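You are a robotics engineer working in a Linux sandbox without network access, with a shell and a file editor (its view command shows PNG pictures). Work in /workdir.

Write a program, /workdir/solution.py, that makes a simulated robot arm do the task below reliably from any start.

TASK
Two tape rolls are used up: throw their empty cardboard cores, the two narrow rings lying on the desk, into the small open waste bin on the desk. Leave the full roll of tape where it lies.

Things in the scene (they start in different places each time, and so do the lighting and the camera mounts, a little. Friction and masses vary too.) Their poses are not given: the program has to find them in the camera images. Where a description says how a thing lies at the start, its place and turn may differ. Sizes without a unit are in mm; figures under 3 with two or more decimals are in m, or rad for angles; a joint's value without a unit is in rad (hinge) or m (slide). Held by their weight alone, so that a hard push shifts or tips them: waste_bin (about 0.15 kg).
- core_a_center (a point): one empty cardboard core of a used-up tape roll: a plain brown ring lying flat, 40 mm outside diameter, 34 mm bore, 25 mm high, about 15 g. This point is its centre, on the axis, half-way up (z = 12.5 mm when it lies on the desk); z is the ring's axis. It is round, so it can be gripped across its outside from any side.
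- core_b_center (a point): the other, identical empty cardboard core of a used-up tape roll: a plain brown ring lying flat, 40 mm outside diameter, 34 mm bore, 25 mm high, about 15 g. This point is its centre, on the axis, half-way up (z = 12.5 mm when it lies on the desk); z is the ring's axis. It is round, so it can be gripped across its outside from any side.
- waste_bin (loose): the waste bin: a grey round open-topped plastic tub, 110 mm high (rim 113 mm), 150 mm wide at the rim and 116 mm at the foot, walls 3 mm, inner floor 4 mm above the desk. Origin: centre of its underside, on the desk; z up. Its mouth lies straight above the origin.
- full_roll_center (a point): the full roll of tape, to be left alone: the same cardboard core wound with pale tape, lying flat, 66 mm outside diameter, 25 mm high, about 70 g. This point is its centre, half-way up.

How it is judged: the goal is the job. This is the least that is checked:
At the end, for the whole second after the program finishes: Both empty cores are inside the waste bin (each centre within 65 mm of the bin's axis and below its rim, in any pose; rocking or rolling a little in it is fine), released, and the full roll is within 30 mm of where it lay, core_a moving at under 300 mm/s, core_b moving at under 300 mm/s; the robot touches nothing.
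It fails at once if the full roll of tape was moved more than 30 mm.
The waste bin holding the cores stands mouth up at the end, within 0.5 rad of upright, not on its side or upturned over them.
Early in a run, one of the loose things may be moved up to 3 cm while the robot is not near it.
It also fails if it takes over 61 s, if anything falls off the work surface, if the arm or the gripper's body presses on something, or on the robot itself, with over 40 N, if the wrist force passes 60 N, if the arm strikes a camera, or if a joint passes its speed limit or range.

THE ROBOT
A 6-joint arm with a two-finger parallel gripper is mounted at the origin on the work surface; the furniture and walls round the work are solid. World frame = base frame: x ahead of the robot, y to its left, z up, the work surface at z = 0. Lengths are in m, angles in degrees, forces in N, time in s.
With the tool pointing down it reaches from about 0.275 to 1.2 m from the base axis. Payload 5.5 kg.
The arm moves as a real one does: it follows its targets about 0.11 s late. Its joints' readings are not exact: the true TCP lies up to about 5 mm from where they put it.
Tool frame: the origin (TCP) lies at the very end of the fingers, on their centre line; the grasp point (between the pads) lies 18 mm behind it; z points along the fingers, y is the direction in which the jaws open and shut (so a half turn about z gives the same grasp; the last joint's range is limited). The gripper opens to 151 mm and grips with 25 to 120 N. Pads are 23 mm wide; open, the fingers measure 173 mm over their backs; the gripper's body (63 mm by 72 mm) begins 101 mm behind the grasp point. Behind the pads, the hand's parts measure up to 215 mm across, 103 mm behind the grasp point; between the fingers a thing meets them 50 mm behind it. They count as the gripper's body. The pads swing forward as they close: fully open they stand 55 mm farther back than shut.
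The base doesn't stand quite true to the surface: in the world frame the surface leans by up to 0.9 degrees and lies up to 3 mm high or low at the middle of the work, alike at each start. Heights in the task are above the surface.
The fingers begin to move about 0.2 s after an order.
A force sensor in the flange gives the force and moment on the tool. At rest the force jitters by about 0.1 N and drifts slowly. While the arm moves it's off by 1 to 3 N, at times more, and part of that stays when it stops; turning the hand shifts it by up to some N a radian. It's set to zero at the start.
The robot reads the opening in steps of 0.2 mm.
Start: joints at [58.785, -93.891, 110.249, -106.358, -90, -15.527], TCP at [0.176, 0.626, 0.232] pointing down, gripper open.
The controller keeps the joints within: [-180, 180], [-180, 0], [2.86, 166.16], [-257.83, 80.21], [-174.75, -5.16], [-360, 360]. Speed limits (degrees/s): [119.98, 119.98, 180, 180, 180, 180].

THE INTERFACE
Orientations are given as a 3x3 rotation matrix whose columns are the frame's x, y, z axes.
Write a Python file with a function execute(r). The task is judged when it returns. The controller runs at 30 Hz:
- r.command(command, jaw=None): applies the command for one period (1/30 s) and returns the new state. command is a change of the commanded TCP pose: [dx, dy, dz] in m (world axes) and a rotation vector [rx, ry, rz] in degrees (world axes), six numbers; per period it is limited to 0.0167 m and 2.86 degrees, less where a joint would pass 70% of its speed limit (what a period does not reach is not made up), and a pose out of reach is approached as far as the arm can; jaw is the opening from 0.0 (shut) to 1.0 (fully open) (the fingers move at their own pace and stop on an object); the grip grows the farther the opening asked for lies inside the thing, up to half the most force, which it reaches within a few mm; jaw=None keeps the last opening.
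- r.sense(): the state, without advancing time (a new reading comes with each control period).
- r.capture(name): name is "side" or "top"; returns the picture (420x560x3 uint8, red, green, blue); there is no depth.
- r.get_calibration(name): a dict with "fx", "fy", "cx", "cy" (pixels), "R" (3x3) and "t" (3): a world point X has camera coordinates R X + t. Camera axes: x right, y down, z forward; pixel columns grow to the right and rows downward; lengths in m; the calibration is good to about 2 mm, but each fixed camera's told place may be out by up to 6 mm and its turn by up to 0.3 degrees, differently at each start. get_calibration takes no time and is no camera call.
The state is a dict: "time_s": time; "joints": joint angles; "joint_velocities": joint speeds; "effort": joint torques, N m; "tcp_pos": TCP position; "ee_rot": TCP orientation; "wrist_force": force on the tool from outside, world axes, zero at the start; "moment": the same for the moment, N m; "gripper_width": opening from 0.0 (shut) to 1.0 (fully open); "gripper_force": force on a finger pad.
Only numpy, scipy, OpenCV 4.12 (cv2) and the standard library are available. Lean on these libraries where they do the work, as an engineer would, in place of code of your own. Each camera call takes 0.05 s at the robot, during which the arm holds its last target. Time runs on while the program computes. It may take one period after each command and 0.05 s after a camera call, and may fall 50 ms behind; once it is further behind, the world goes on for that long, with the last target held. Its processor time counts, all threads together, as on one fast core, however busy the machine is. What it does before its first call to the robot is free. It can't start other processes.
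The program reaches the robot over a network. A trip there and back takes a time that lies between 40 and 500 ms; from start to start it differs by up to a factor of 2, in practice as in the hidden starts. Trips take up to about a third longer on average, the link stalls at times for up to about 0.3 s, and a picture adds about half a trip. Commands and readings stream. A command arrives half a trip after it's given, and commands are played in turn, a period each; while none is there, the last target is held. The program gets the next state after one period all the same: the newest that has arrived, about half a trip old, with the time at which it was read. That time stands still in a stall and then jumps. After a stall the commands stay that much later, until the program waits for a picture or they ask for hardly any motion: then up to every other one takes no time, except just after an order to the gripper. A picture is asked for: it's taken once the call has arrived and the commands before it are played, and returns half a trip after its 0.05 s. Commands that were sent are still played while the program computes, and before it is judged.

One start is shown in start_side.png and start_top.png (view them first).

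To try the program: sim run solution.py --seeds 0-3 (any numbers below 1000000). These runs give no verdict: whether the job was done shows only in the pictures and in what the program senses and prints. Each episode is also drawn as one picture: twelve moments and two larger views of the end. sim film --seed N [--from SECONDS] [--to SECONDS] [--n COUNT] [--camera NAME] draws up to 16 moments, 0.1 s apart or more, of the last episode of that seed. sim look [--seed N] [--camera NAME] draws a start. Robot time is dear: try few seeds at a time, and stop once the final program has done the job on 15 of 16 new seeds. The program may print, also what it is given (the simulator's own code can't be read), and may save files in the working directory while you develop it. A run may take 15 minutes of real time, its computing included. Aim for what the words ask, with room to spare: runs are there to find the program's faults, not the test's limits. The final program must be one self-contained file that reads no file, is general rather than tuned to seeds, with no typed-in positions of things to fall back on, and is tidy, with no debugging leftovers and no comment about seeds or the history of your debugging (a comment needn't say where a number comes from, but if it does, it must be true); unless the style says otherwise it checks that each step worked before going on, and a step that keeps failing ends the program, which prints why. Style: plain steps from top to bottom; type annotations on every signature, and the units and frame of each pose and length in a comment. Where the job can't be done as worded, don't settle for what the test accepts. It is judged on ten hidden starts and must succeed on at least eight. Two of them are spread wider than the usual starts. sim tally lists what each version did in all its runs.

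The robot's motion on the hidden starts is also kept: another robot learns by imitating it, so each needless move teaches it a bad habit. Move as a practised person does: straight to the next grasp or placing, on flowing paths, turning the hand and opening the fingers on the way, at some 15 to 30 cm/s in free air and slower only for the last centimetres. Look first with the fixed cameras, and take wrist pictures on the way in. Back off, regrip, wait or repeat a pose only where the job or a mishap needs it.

View /workdir/start_side.png

View /workdir/start_top.png

```bash
cd /workdir; ls -la; sim --help; sim run --help; sim look --help; nproc; python3 -V
```

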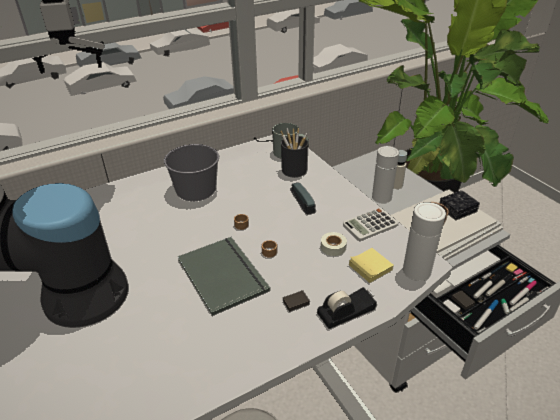

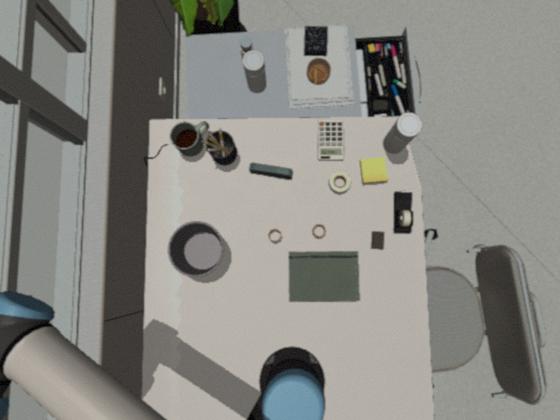

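```text
total 692
drwxr-xr-x  3 agent agent   4096 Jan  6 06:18 .
drwxr-xr-x 23 root  root    4096 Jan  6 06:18 ..
drwxr-xr-x  2 agent agent   4096 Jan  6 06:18 pics
-rw-r--r--  1 agent agent 323596 Jan  1  1970 start_side.png
-rw-r--r--  1 agent agent 367474 Jan  1  1970 start_top.png
usage: sim [-h] {run,look,film,tally} ...

positional arguments:
  {run,look,film,tally}

options:
  -h, --help            show this help message and exit
usage: sim run [-h] [--seeds SEEDS] [--film] program

positional arguments:
  program

options:
  -h, --help     show this help message and exit
  --seeds SEEDS
  --film
usage: sim look [-h] [--seed SEED] [--camera CAMERA]

options:
  -h, --help       show this help message and exit
  --seed SEED
  --camera CAMERA
4
Python 3.13.15
```

```bash
cd /workdir; for s in 0 1 2; do sim look --seed $s; done; sim look --seed 3 --camera top; ls pics; python3 -c "
import cv2,scipy,numpy;print(cv2.__version__,scipy.__version__)
import PIL, matplotlib"
```

```text
picture: /workdir/pics/look_1.png
picture: /workdir/pics/look_2.png
picture: /workdir/pics/look_3.png
picture: /workdir/pics/look_4.png
look_1.png
look_2.png
look_3.png
look_4.png
4.12.0 1.16.1
Traceback (most recent call last):
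  File "<string>", line 3, in <module>
    import PIL, matplotlib
ModuleNotFoundError: No module named 'matplotlib'
```

View /workdir/pics/look_1.png

View /workdir/pics/look_2.png

View /workdir/pics/look_4.png

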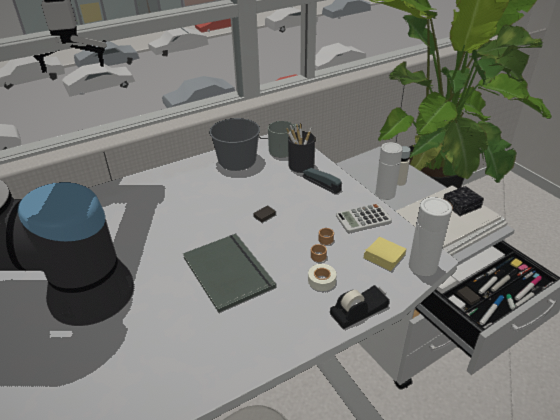

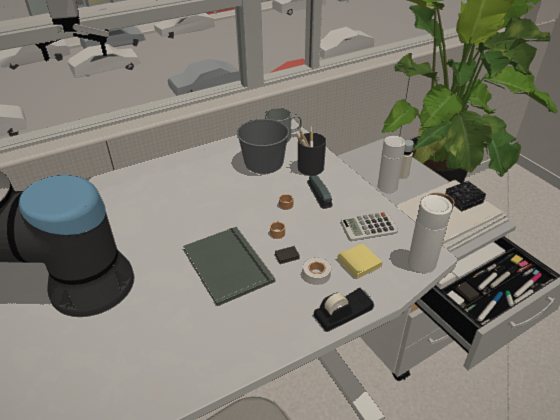

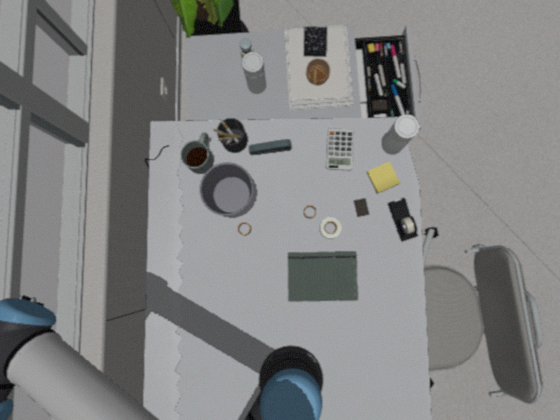

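```bash
cd /workdir; mkdir -p data; cat > grab.py <<'E'
import numpy as np, pickle, os, time
def execute(r):
    s=r.sense(); print(s)
    d={}
    for n in ("top","side"):
        d[n]=[r.capture(n) for _ in range(2)]; d[n+"_cal"]=r.get_calibration(n); print(d[n+"_cal"], r.sense()["time_s"])
    k=len(os.listdir("/workdir/data"))
    pickle.dump(d,open(f"/workdir/data/{time.time():.3f}.pkl","wb"))
E
time sim run grab.py --seeds 0-1; ls data pics
```

```text
seed 0: ran (1.8 s)
  peaks (forces smoothed over 0.04 s; joint_speed as a share of its limit): {'wrist_N': 0.04, 'joint_speed': 0.0}
  printed:
    {'time_s': 0.0, 'joints': array([  58.78527239,  -93.89069139,  110.24890759, -106.35807003,
            -90.0001343 ,  -15.52766392]), 'joint_velocities': array([ 0.09029673, -0.0575517 , -0.15396707, -0.11103227, -0.13955192,
            0.01975657]), 'effort': array([-1.21266314e-01, -3.97336022e+01, -4.72879570e+01, -4.55167820e+00,
            1.95601660e-02,  6.18988053e-03]), 'tcp_pos': array([0.17576377, 0.62579771, 0.23200746]), 'ee_rot': array([[ 2.70383081e-01,  9.62752818e-01,  6.82442128e-07],
           [ 9.62752818e-01, -2.70383081e-01, -3.39664211e-06],
           [-3.08560596e-06,  1.57541764e-06, -1.00000000e+00]]), 'wrist_force': array([0., 0., 0.]), 'moment': array([-6.06161435e-05, -8.52888504e-04,  5.15921126e-04]), 'gripper_force': 0.0, 'gripper_width': 0.9994827586206897}
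    {'fx': 440.3326041606024, 'fy': 440.3326041606024, 'cx': 288.0051825757839, 'cy': 211.6427517765486, 'R': array([[ 0.00264595, -0.99994405,  0.01024142],
           [-0.99090898, -0.00399933, -0.13447452],
           [ 0.13450796, -0.0097925 , -0.99086413]]), 't': array([0.0072358 , 0.51497375, 1.2891438 ])} 0.225
    {'fx': 501.2215192503427, 'fy': 501.2215192503427, 'cx': 281.3698625659723, 'cy': 212.42674036791584, 'R': array([[ 0.86215234, -0.50638848, -0.01624942],
           [-0.32651826, -0.53081868, -0.78205969],
           [ 0.38740052,  0.67956033, -0.62299165]]), 't': array([-0.43524578,  0.18668708,  1.1581522 ])} 0.475
seed 1: ran (1.77 s)
  peaks (forces smoothed over 0.04 s; joint_speed as a share of its limit): {'wrist_N': 0.04, 'joint_speed': 0.0}
  printed:
    {'time_s': 0.0, 'joints': array([  58.78551308,  -93.89047081,  110.24857193, -106.35830961,
            -90.00006631,  -15.52702728]), 'joint_velocities': array([-0.03430925,  0.03028682, -0.12739076, -0.04353797,  0.20718762,
            0.1769807 ]), 'effort': array([-1.17902917e-01, -3.97539406e+01, -4.72802805e+01, -4.54937485e+00,
            3.66992893e-02,  1.44292837e-02]), 'tcp_pos': array([0.1757634 , 0.6258031 , 0.23200946]), 'ee_rot': array([[ 2.70389735e-01,  9.62750950e-01,  2.87551138e-06],
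           [ 9.62750950e-01, -2.70389735e-01,  2.51227602e-06],
           [ 3.19620489e-06,  2.08910766e-06, -1.00000000e+00]]), 'wrist_force': array([0., 0., 0.]), 'moment': array([0.00988546, 0.00658993, 0.00372495]), 'gripper_force': 0.0, 'gripper_width': 0.9994827586206897}
    {'fx': 440.3326041606024, 'fy': 440.3326041606024, 'cx': 288.0051825757839, 'cy': 211.6427517765486, 'R': array([[-0.01919274, -0.99973472,  0.01273295],
           [-0.99373692,  0.01767229, -0.11033872],
           [ 0.11008443, -0.0147709 , -0.99381248]]), 't': array([5.60391789e-04, 4.82428276e-01, 1.29694928e+00])} 0.2167
    {'fx': 501.2215192503427, 'fy': 501.2215192503427, 'cx': 281.3698625659723, 'cy': 212.42674036791584, 'R': array([[ 0.86984009, -0.49330628, -0.00520817],
           [-0.32342845, -0.56226156, -0.76108868],
           [ 0.37252147,  0.66370992, -0.64862693]]), 't': array([-0.44540898,  0.16634079,  1.17063551])} 0.4417
2 run
data:
1799216392.211.pkl
1799216392.509.pkl

pics:
look_1.png
look_2.png
look_3.png
look_4.png

real	0m9.115s
user	0m0.036s
sys	0m0.012s
```

```bash
cd /workdir; sed -i 's/print(s)/pass/; s/; print(d\[n.*//' grab.py; sim run grab.py --seeds 2-19 | grep -c ran; cat > mont.py <<'E'
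import pickle,glob,cv2,numpy as np
D=[pickle.load(open(f,'rb')) for f in sorted(glob.glob('data/*.pkl'))]
for k in range(0,len(D),12):
  T=[cv2.resize(d['top'][0][100:320,135:445,::-1],None,fx=1.6,fy=1.6,interpolation=cv2.INTER_CUBIC) for d in D[k:k+12]]
  while len(T)%4:T.append(T[0]*0)
  cv2.imwrite(f'pics/mt{k}.png',np.vstack([np.hstack(T[i:i+4]) for i in range(0,len(T),4)]))
  T=[cv2.resize(d['side'][0][100:340,140:460,::-1],None,fx=1.6,fy=1.6,interpolation=cv2.INTER_CUBIC) for d in D[k:k+12]]
  while len(T)%4:T.append(T[0]*0)
  cv2.imwrite(f'pics/ms{k}.png',np.vstack([np.hstack(T[i:i+4]) for i in range(0,len(T),4)]))
for n in ('top','side'):
  c=D[0][n+'_cal'];print(-c['R'].T@c['t'], np.std(D[0][n][0].astype(float)-D[0][n][1]))
E
python3 mont.py
```

View /workdir/pics/mt0.png

View /workdir/pics/ms0.png

View /workdir/pics/ms12.png

```text
18
[0.33664362 0.01119175 1.34214776] 3.0695955638289716
[ 0.00514707 -0.90315841  0.88358605] 0.9513083995541403
```

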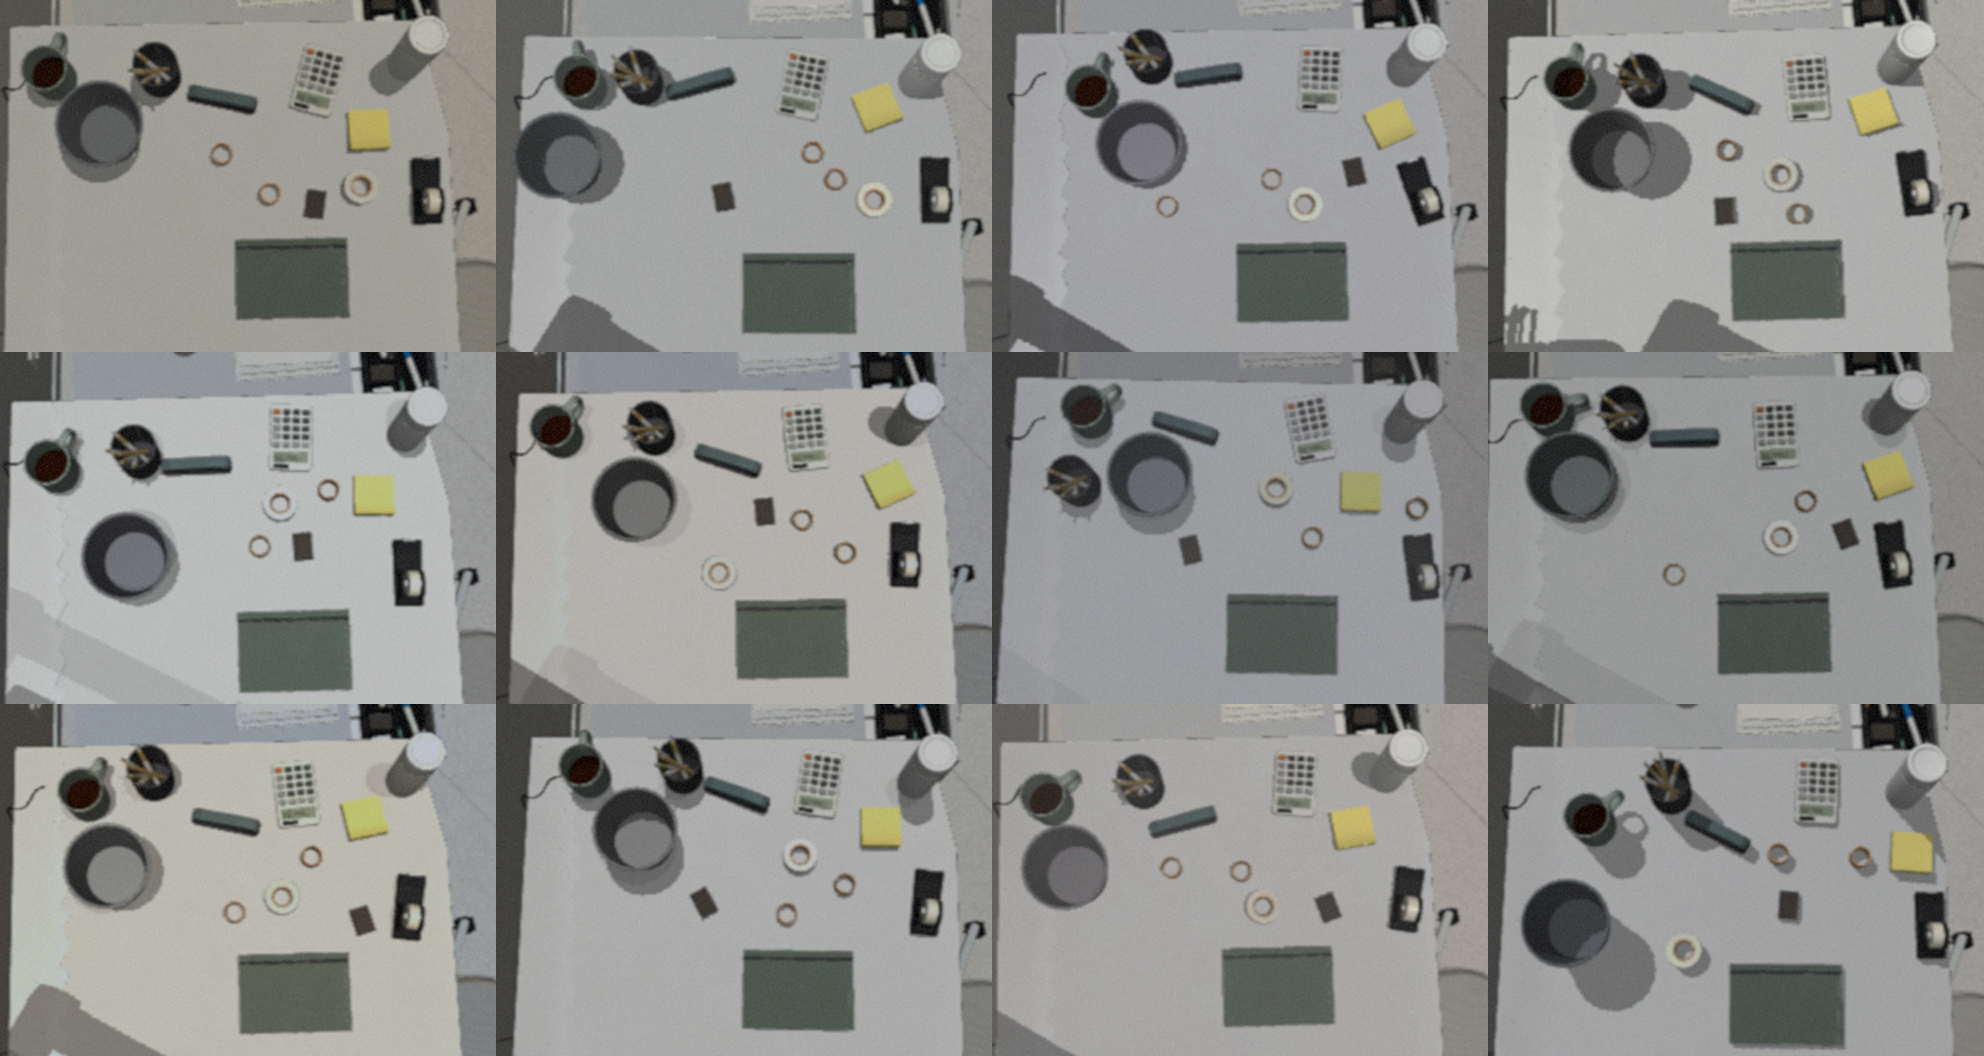

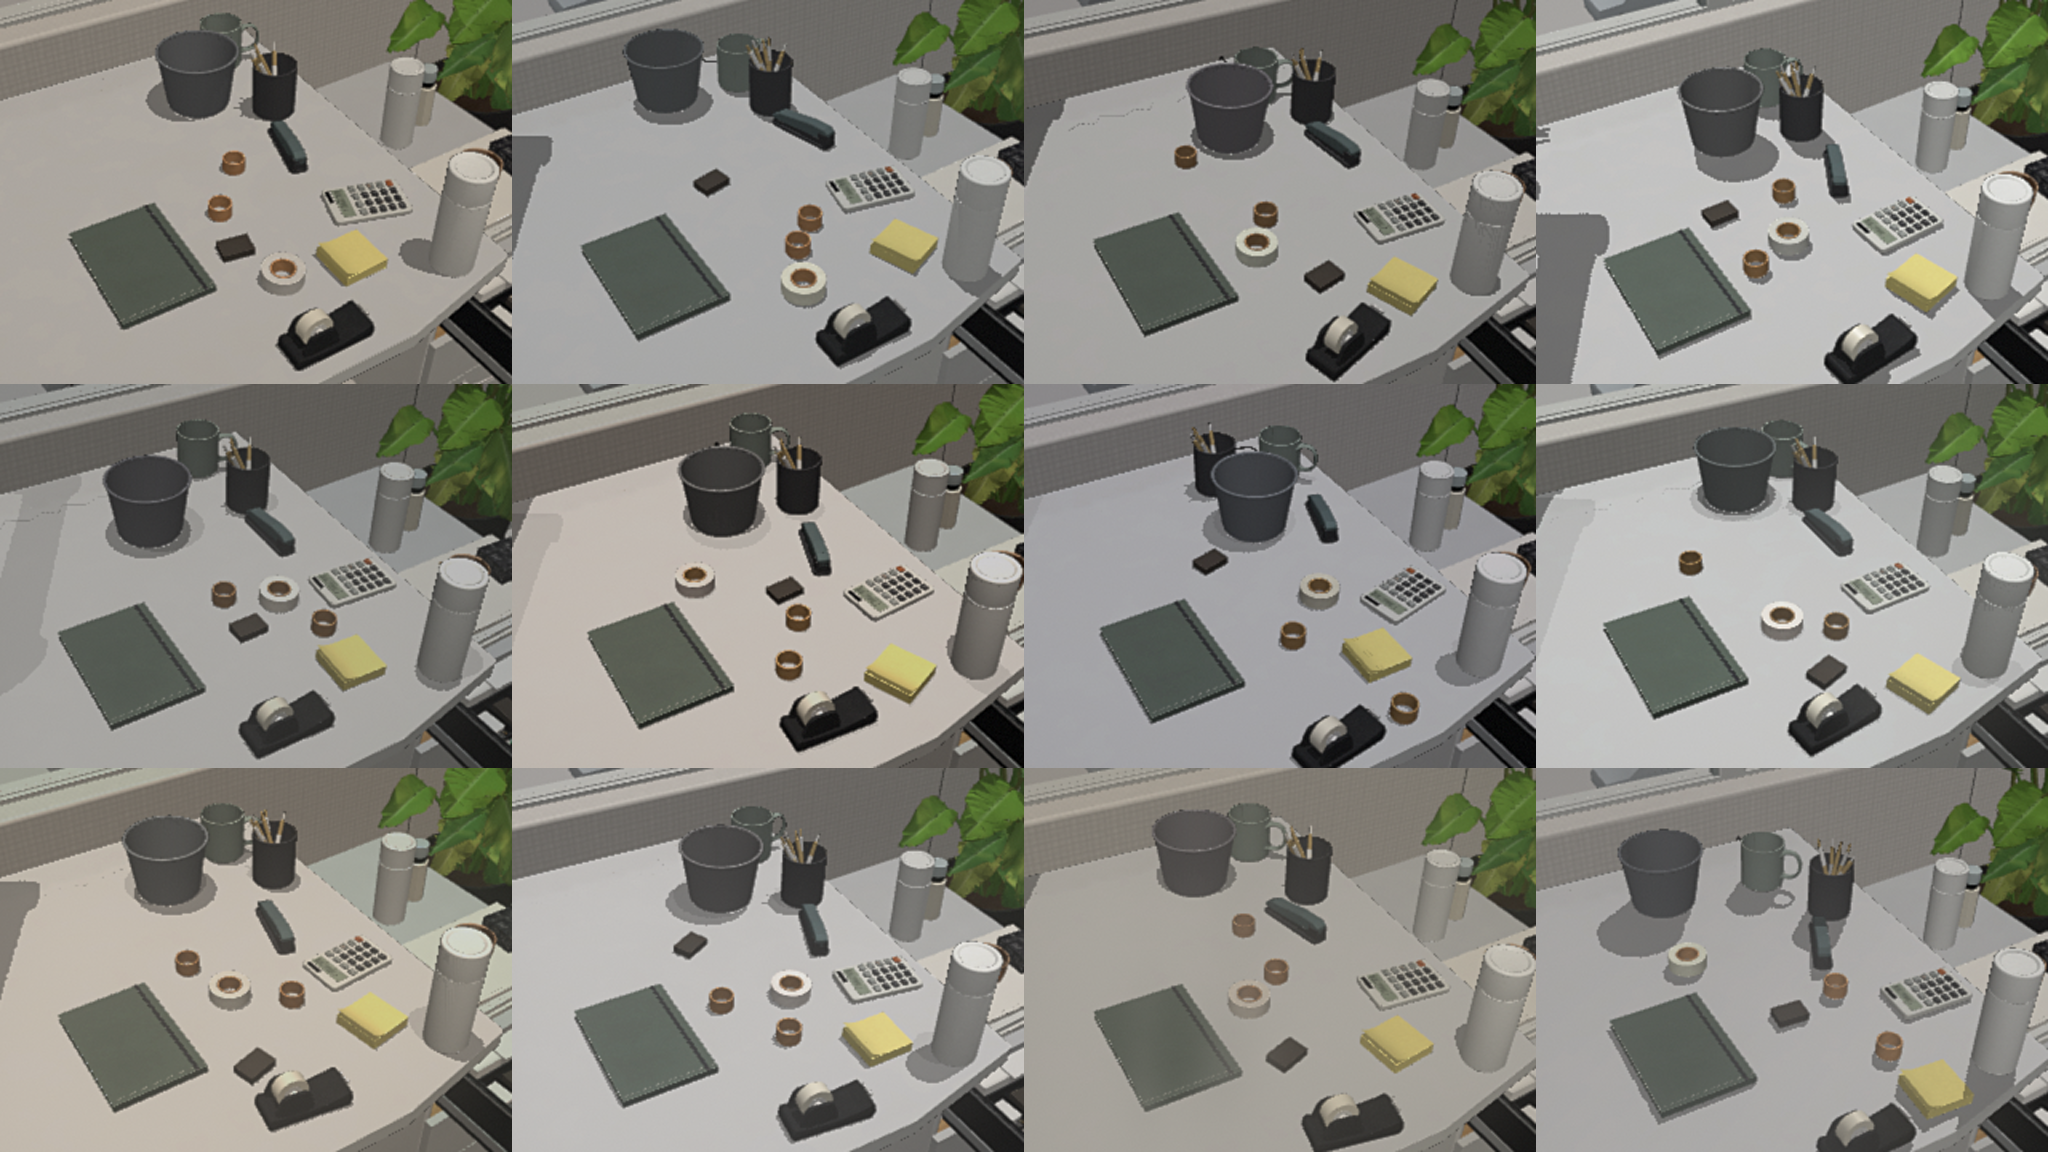

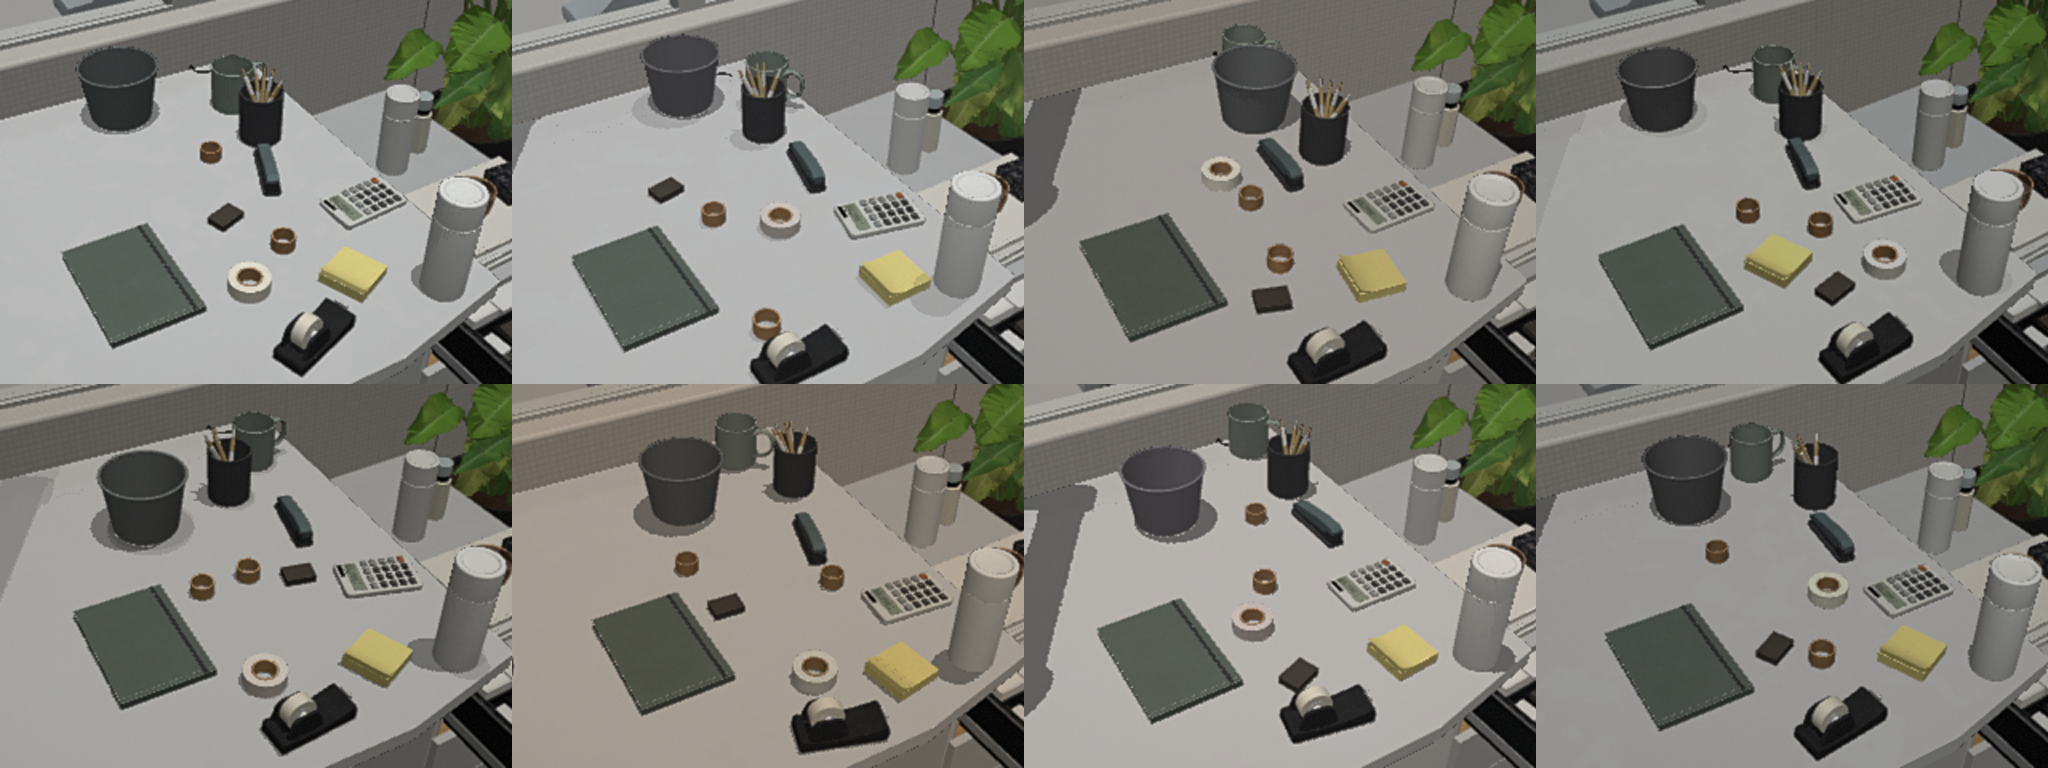

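```bash
cd /workdir; cat > v0.py <<'E'
import pickle,glob,cv2,numpy as np
D=[pickle.load(open(f,'rb')) for f in sorted(glob.glob('data/*.pkl'))]
X0,Y0,C,NX,NY=0.2,-0.5,0.002,350,500
def rect(img,c,z):
    K=np.array([[c['fx'],0,c['cx']],[0,c['fy'],c['cy']],[0,0,1]]);R=c['R']
    H=K@np.column_stack([R[:,1]*C,R[:,0]*C,R@[X0,Y0,z]+c['t']])
    return cv2.warpPerspective(img,H,(NY,NX),flags=cv2.INTER_LINEAR|cv2.WARP_INVERSE_MAP)
rows=[]
for i in (0,3,6,10,13,17):
    d=D[i];row=[]
    for n in ('top','side'):
        a=rect(d[n][0].astype(np.float32),d[n+'_cal'],0.0125)
        desk=np.median(a[50:300,80:420].reshape(-1,3),axis=0); a=a/desk
        b=(a[...,0]-a[...,1])/(a[...,0]+a[...,1]+0.2)
        row+=[np.clip(a[...,::-1]*180,0,255),np.dstack([np.clip(b*1500,0,255)]*3)]
    rows.append(np.hstack(row)[::-1])
cv2.imwrite('pics/a.png',np.vstack(rows).astype(np.uint8))
E
python3 v0.py
```

View /workdir/pics/a.png

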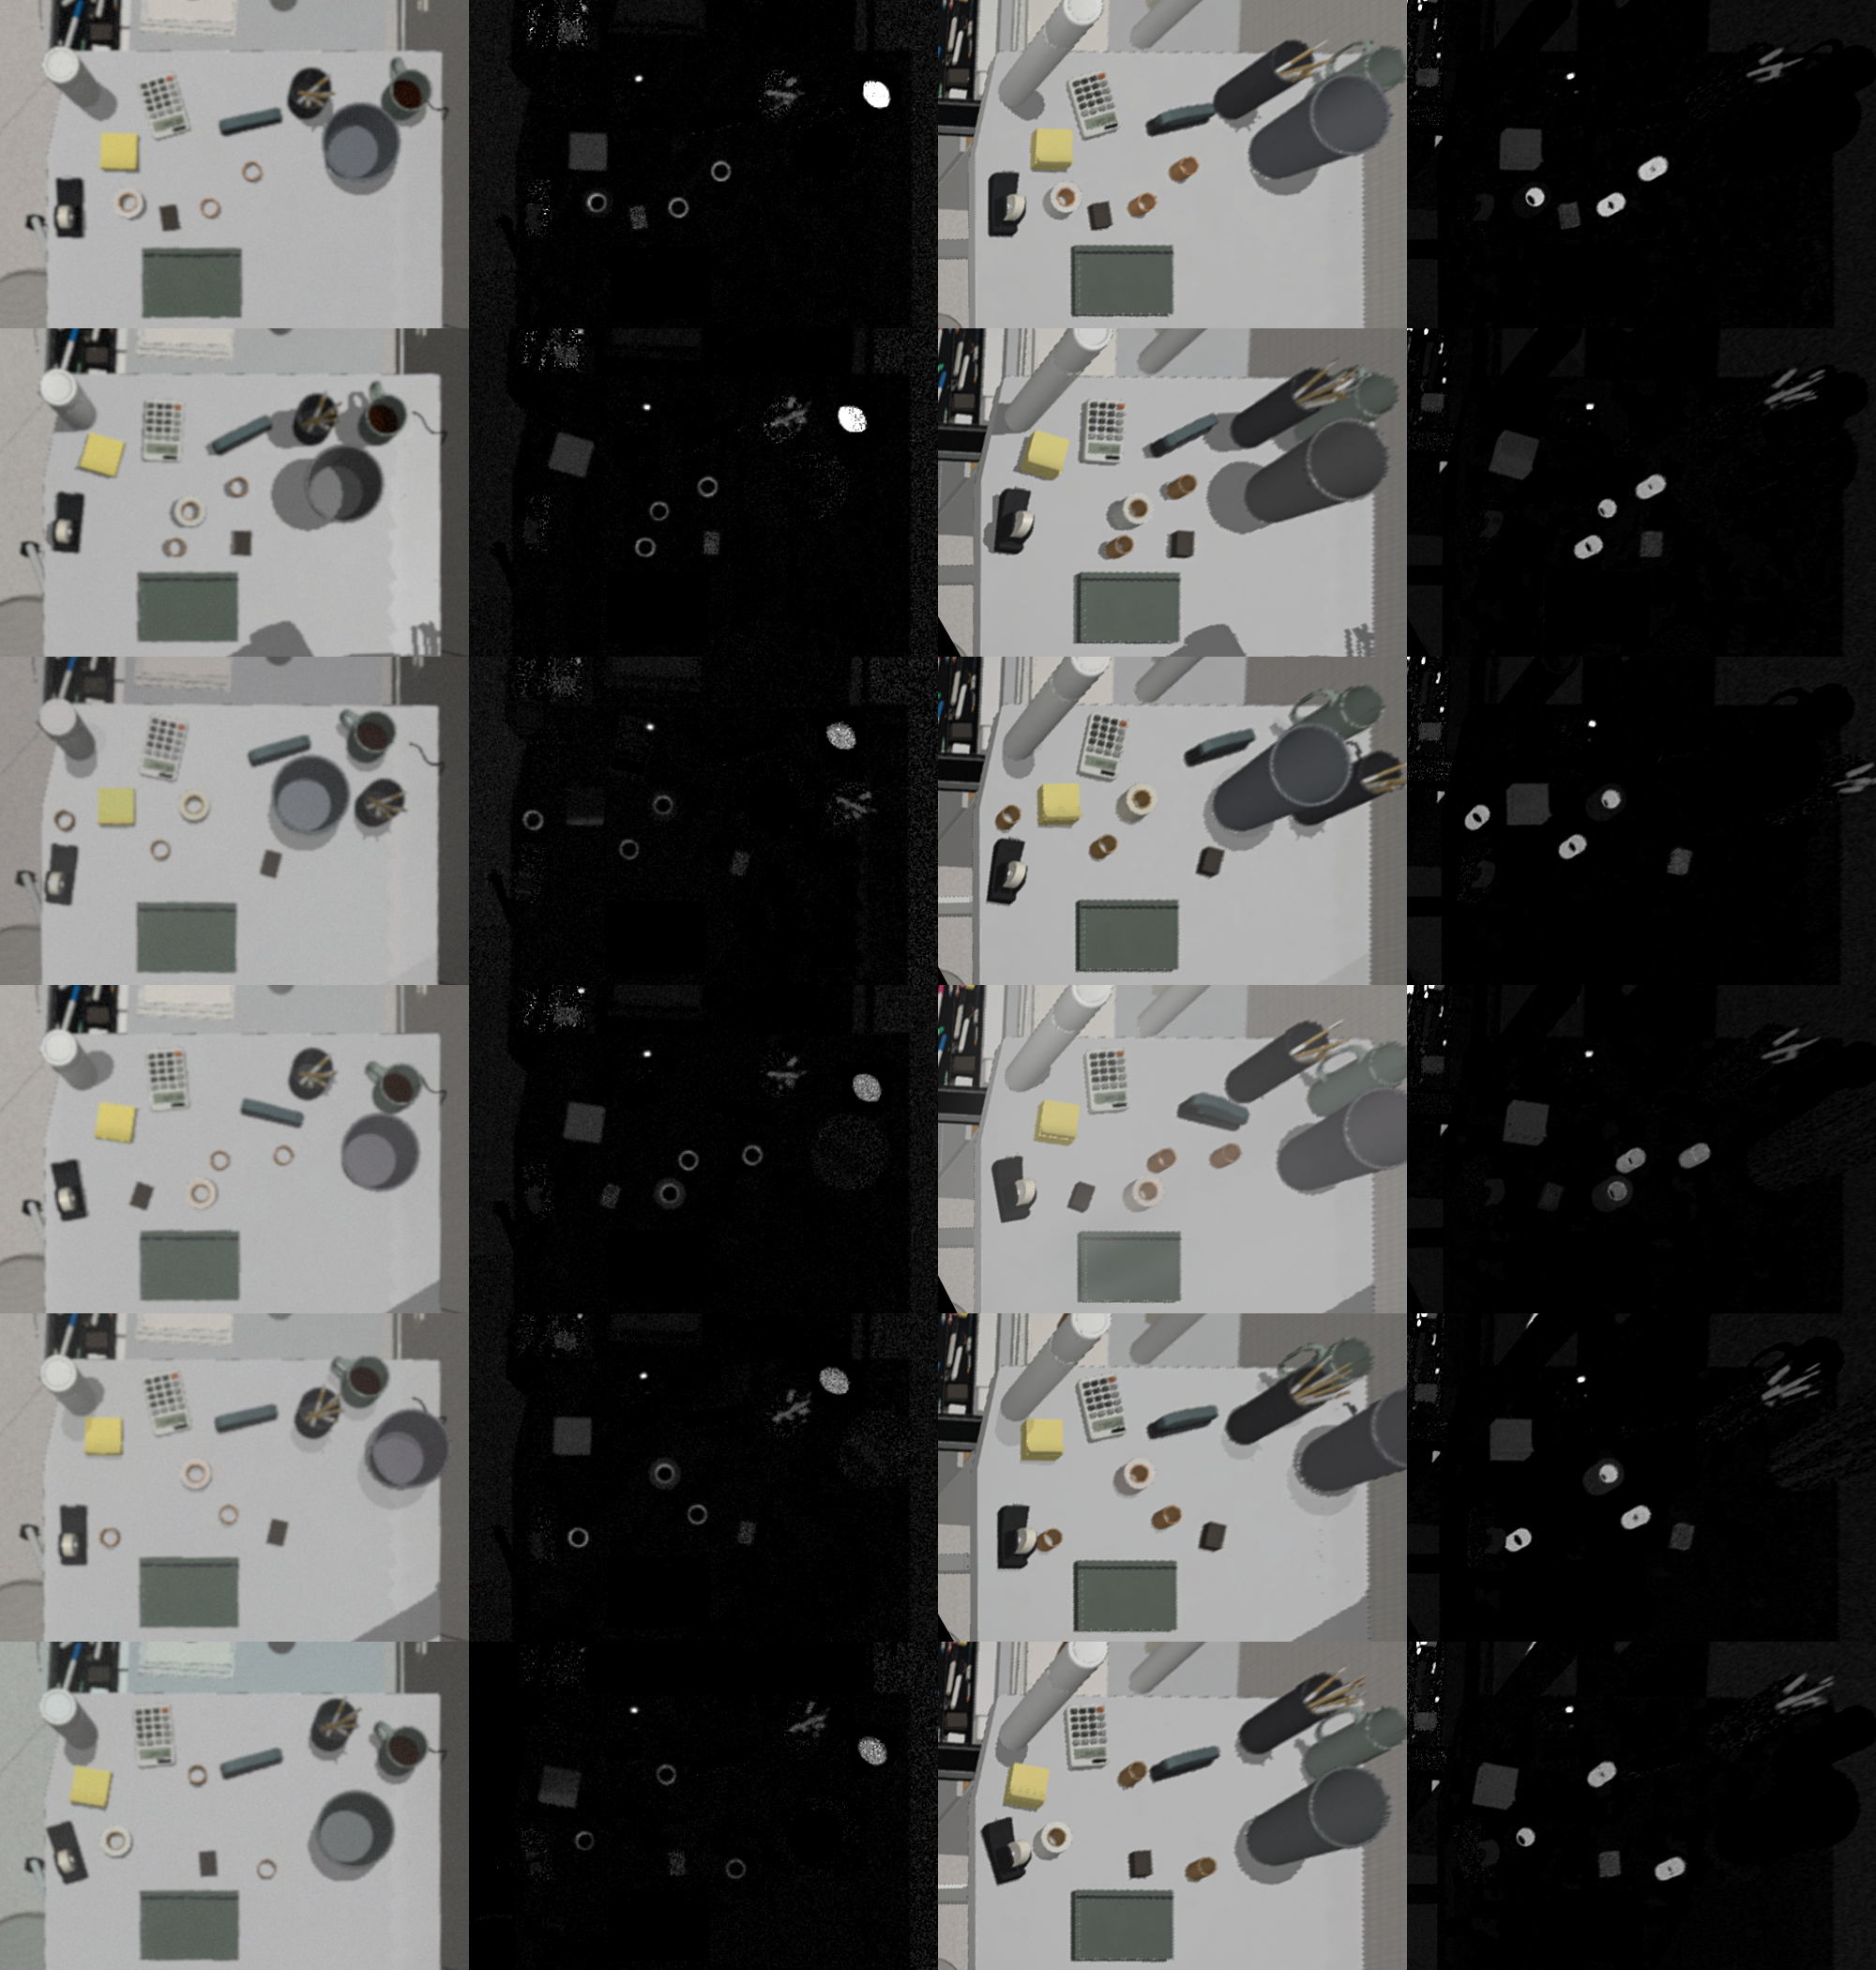

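```bash
cd /workdir; cat > vis.py <<'E'
from __future__ import annotations
from dataclasses import dataclass
from typing import Any
import cv2
import numpy as np
from scipy import ndimage

CORE_R, BORE_R, CORE_H = 0.020, 0.017, 0.025
ROLL_R = 0.033
BIN_R, BIN_FOOT_R, BIN_H = 0.075, 0.058, 0.113
CELL = 0.002
DESK_MID, DESK_HALF = np.array([0.52, 0.0]), np.array([0.34, 0.48])

class View:
    def __init__(self, picture, cal):
        self.K = np.array([[cal["fx"], 0, cal["cx"]], [0, cal["fy"], cal["cy"]], [0, 0, 1]])
        self.R, self.t = np.asarray(cal["R"]), np.asarray(cal["t"])
        self.eye = -self.R.T @ self.t
        rgb = picture.astype(np.float32)
        desk = np.median(self.plan(rgb, DESK_MID, 0.7 * DESK_HALF, 0.0, 0.01).reshape(-1, 3), axis=0)
        self.rgb = rgb / desk
        red, green, blue = cv2.split(self.rgb)
        self.grey = (red + green + blue) / 3
        self.brown = (red - green) / (red + green + 0.2)
    def plan(self, image, mid, half, z, cell=CELL):
        n = np.round(np.broadcast_to(half, 2) / cell).astype(int)
        corner = np.append(mid - n * cell, z)
        H = self.K @ np.column_stack([self.R[:, 1] * cell, self.R[:, 0] * cell, self.R @ corner + self.t])
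        return cv2.warpPerspective(image, H, (2 * n[1] + 1, 2 * n[0] + 1), flags=cv2.INTER_LINEAR | cv2.WARP_INVERSE_MAP, borderMode=cv2.BORDER_REPLICATE)
    def slant(self, xy, z):
        return (xy - self.eye[:2]) / (self.eye[2] - z)

def grid(half, cell=CELL):
    n = round(half / cell)
    return np.stack(np.mgrid[-n:n + 1, -n:n + 1], axis=-1) * cell

def disc(g, c, rad):
    return np.clip((rad - np.linalg.norm(g - c, axis=-1)) / CELL + 0.5, 0, 1)

def ring_pattern(slant, wound):
    g = grid(0.042)
    top, foot = slant * CORE_H / 2, -slant * CORE_H / 2
    outline = disc(g, top, CORE_R) if wound else np.max([disc(g, k * top, CORE_R) for k in np.linspace(-1, 1, 5)], axis=0)
    hole = np.minimum(disc(g, top, BORE_R), disc(g, foot, BORE_R))
    return cv2.GaussianBlur((outline - hole).astype(np.float32), (0, 0), 0.8)

def peak(score, mid):
    i, j = np.unravel_index(np.argmax(score), score.shape)
    w = np.clip(score - 0.9 * score[i, j], 0, None)
    win = np.zeros_like(w); win[max(i-3,0):i+4, max(j-3,0):j+4] = 1
    c = np.array(ndimage.center_of_mass(w * win + 1e-12 * win))
    return mid + (c - (np.array(score.shape) - 1) / 2) * CELL, float(score[i, j])

def match_ring(view, near, reach, wound=False):
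    pat = ring_pattern(view.slant(near, CORE_H / 2), wound)
    img = view.plan(view.brown, near, 0.042 + reach, CORE_H / 2)
    return peak(cv2.matchTemplate(img, pat, cv2.TM_CCOEFF_NORMED), near)

def ring_cands(top):
    img = top.plan(top.brown, DESK_MID, DESK_HALF, CORE_H / 2)
    g = grid(0.028)
    pat = cv2.GaussianBlur((disc(g, 0, CORE_R+.001) - disc(g, 0, BORE_R-.001)).astype(np.float32), (0, 0), 0.8)
    s = cv2.matchTemplate(img, pat, cv2.TM_CCOEFF_NORMED)
    out = []
    for _ in range(5):
        _, v, _, (j, i) = cv2.minMaxLoc(s)
        out.append((DESK_MID + (np.array([i, j]) - (np.array(s.shape) - 1) / 2) * CELL, v))
        cv2.circle(s, (j, i), 17, -1, -1)
    return out

def rim_score(view, mid, half):
    cell = 0.003
    img = np.log(view.plan(view.grey, mid, half + 0.09, BIN_H, cell) + 0.05)
    img = cv2.GaussianBlur(img, (0, 0), 0.8)
    gx, gy = cv2.Sobel(img, -1, 0, 1, scale=1/8), cv2.Sobel(img, -1, 1, 0, scale=1/8)
    m = np.hypot(gx, gy) + 0.03
    g = grid(0.09, cell); rr = np.linalg.norm(g, axis=-1) + 1e-9
    w = np.exp(-0.5 * ((rr - BIN_R) / 0.003) ** 2); w /= w.sum()
    s = sum(cv2.matchTemplate(d / m, (w * g[..., k] / rr).astype(np.float32), cv2.TM_CCORR) for k, d in enumerate((gx, gy)))
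    return s
E
cat > t1.py <<'E'
import pickle,glob,time
from vis import *
np.set_printoptions(precision=1,suppress=True,linewidth=200)
cv2.setNumThreads(1)
E=[]
for f in sorted(glob.glob('data/*.pkl')):
    d=pickle.load(open(f,'rb')); t=time.time()
    top,side=View(d['top'][0],d['top_cal']),View(d['side'][0],d['side_cal'])
    L=[]
    for p,v in ring_cands(top):
        a,sa=match_ring(top,p,.006); b,sb=match_ring(side,p,.02); c,sc=match_ring(side,p,.02,True)
        L.append(f"{v:.2f}/{sa:.2f} c{sb:.2f} r{sc:.2f}")
        if v>.5 and sb>sc: E.append(np.r_[a,b-a]*1000)
    s=rim_score(top,DESK_MID,DESK_HALF-.04); _,v,_,(j,i)=cv2.minMaxLoc(s); cv2.circle(s,(j,i),8,-1,-1)
    print(' | '.join(L), f'bin {v:.2f} {s.max():.2f}', (DESK_MID+(np.array([i,j])-(np.array(s.shape)-1)/2)*.003)*1000, f'{time.time()-t:.3f}')
E=np.array(E);print(E,E.mean(0),E.std(0))
E
python3 t1.py
```

```text
0.96/0.96 c0.98 r0.69 | 0.95/0.96 c0.98 r0.71 | 0.83/0.87 c0.71 r0.98 | 0.44/0.64 c0.32 r0.20 | 0.34/0.40 c0.11 r0.25 bin 0.73 0.43 [571. 246.] 0.240
0.94/0.90 c0.83 r0.62 | 0.92/0.89 c0.84 r0.58 | 0.85/0.88 c0.69 r0.98 | 0.48/0.64 c0.30 r0.43 | 0.36/0.40 c0.40 r0.28 bin 0.68 0.45 [541. 330.] 0.141
0.93/0.94 c0.97 r0.75 | 0.90/0.92 c0.93 r0.66 | 0.85/0.83 c0.58 r0.92 | 0.43/0.60 c0.46 r0.28 | 0.36/0.44 c0.19 r0.09 bin 0.69 0.40 [550. 165.] 0.140
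0.92/0.94 c0.99 r0.70 | 0.91/0.94 c0.98 r0.75 | 0.86/0.88 c0.67 r0.99 | 0.42/0.61 c0.24 r0.30 | 0.39/0.38 c0.09 r0.02 bin 0.71 0.41 [544. 213.] 0.136
0.93/0.94 c0.97 r0.71 | 0.90/0.93 c0.98 r0.71 | 0.81/0.84 c0.67 r0.97 | 0.42/0.61 c-0.26 r-0.14 | 0.33/0.49 c0.73 r0.76 bin 0.83 0.44 [469. 195.] 0.121
0.94/0.95 c0.98 r0.71 | 0.93/0.94 c0.97 r0.70 | 0.91/0.83 c0.69 r0.95 | 0.43/0.64 c0.25 r-0.02 | 0.38/0.21 c0.03 r0.43 bin 0.85 0.42 [553. 186.] 0.118
0.92/0.93 c0.98 r0.70 | 0.91/0.95 c0.98 r0.72 | 0.86/0.87 c0.70 r0.98 | 0.45/0.63 c0.32 r0.19 | 0.37/0.41 c0.29 r0.20 bin 0.76 0.42 [580. 147.] 0.141
0.93/0.94 c0.97 r0.71 | 0.92/0.91 c0.98 r0.80 | 0.91/0.90 c0.74 r0.93 | 0.39/0.62 c0.47 r0.50 | 0.33/0.41 c0.45 r0.43 bin 0.74 0.41 [580. 255.] 0.127
0.94/0.93 c0.97 r0.72 | 0.92/0.96 c0.97 r0.72 | 0.85/0.79 c0.68 r0.98 | 0.41/0.62 c0.05 r0.03 | 0.36/0.40 c0.43 r0.40 bin 0.74 0.44 [529. 231.] 0.084
0.93/0.96 c0.97 r0.72 | 0.92/0.95 c0.97 r0.72 | 0.83/0.87 c0.72 r0.97 | 0.44/0.62 c0.45 r0.23 | 0.34/0.34 c0.18 r0.19 bin 0.68 0.41 [589. 201.] 0.093
0.93/0.95 c0.98 r0.78 | 0.90/0.92 c0.98 r0.71 | 0.79/0.77 c0.74 r0.93 | 0.39/0.60 c-0.13 r-0.02 | 0.36/0.44 c0.22 r0.16 bin 0.78 0.40 [523. 285.] 0.102
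0.91/0.90 c0.67 r0.99 | 0.90/0.96 c0.99 r0.71 | 0.89/0.94 c0.99 r0.71 | 0.43/0.58 c-0.15 r-0.13 | 0.34/0.52 c0.75 r0.71 bin 0.82 0.45 [427. 288.] 0.099
0.94/0.97 c0.97 r0.76 | 0.89/0.94 c0.97 r0.70 | 0.83/0.84 c0.72 r0.97 | 0.40/0.61 c0.04 r0.00 | 0.32/0.28 c0.35 r0.24 bin 0.79 0.40 [466. 336.] 0.114
0.96/0.96 c0.98 r0.74 | 0.94/0.96 c0.97 r0.72 | 0.82/0.82 c0.72 r0.96 | 0.44/0.58 c0.50 r0.53 | 0.36/0.32 c0.21 r0.15 bin 0.64 0.40 [586. 339.] 0.143
0.95/0.95 c0.97 r0.70 | 0.94/0.96 c0.97 r0.70 | 0.89/0.89 c0.67 r0.99 | 0.43/0.64 c0.23 r0.16 | 0.35/0.30 c0.13 r0.10 bin 0.78 0.42 [625. 204.] 0.132
0.93/0.93 c0.96 r0.72 | 0.91/0.94 c0.97 r0.70 | 0.84/0.86 c0.68 r0.98 | 0.41/0.63 c0.34 r0.24 | 0.38/0.50 c0.76 r0.71 bin 0.75 0.41 [475. 333.] 0.143
0.93/0.93 c0.98 r0.71 | 0.92/0.95 c0.98 r0.73 | 0.85/0.88 c0.76 r0.93 | 0.45/0.66 c0.13 r0.13 | 0.32/0.22 c0.40 r0.42 bin 0.83 0.44 [418. 171.] 0.140
0.93/0.91 c0.98 r0.71 | 0.91/0.94 c0.98 r0.71 | 0.81/0.83 c0.69 r0.99 | 0.40/0.33 c0.02 r0.20 | 0.40/0.59 c-0.21 r-0.11 bin 0.75 0.47 [484. 234.] 0.137
0.91/0.95 c0.98 r0.79 | 0.91/0.95 c0.98 r0.69 | 0.77/0.75 c0.74 r0.93 | 0.45/0.66 c-0.11 r-0.10 | 0.32/0.36 c0.45 r0.29 bin 0.61 0.42 [454. 237.] 0.131
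0.93/0.93 c0.97 r0.70 | 0.90/0.92 c0.97 r0.72 | 0.78/0.80 c0.64 r0.98 | 0.41/0.59 c-0.20 r-0.13 | 0.36/0.45 c0.07 r0.16 bin 0.80 0.41 [493. 276.] 0.131
[[ 456.2  -54.5    5.9  -11.3]
 [ 533.6   36.3    5.3  -12.7]
 [ 519.1 -170.5   -7.7    2.9]
 [ 571.2 -127.1   -7.     2.7]
 [ 448.4  132.8    0.9   -1.6]
 [ 498.7  -70.7    1.8    4.1]
 [ 431.8 -124.9    0.5   10.9]
 [ 560.9    8.2   -0.1   10.7]
 [ 492.5  -39.1    2.8   -2.1]
 [ 597.1 -175.1    4.4   -1.3]
 [ 462.6 -208.7    1.7    6.5]
 [ 529.1 -126.9    1.7    7.1]
 [ 487.8 -159.4    5.7   11.1]
 [ 550.5 -363.9    5.4   12.5]
 [ 551.4 -167.    -3.8    7.6]
 [ 414.9   86.7   -5.3    4.9]
 [ 455.3    8.8    1.2   -5.5]
 [ 560.7 -144.9    1.6   -3.4]
 [ 509.9 -188.2  -11.4    5.1]
 [ 451.2  -76.4  -12.     4.4]
 [ 535.6  103.3   -0.7    9.2]
 [ 525.   -33.    -0.2    9.3]
 [ 571.8 -244.8   14.5   11. ]
 [ 576.7  -87.    12.9   11.1]
 [ 558.2  134.4   -7.9   -0.2]
 [ 547.1 -135.    -4.6    2.8]
 [ 470.   -13.9   -6.4    1. ]
 [ 420.8 -267.5   -5.2    3.4]
 [ 482.4 -160.2   -1.6   -5.9]
 [ 509.5  -14.7   -2.1   -7.8]
 [ 481.1  -15.9   -2.6   -2.9]
 [ 567.  -107.1   -3.2   -2.4]
 [ 430.3  -36.8    5.2    4.1]
 [ 516.3  -33.3    5.1    3.6]
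 [ 414.4   67.8    0.2   -7.7]
 [ 615.3  -80.3    0.8   -5.2]
 [ 600.8  154.9   -1.6    5.8]
 [ 515.5  -22.9   -1.     5.2]
 [ 499.1 -188.8   -1.    -2. ]
 [ 475.1  113.9   -2.4   -4.2]] [509.9 -69.8  -0.3   2. ] [ 53.8 117.5   5.5   6.5]
```

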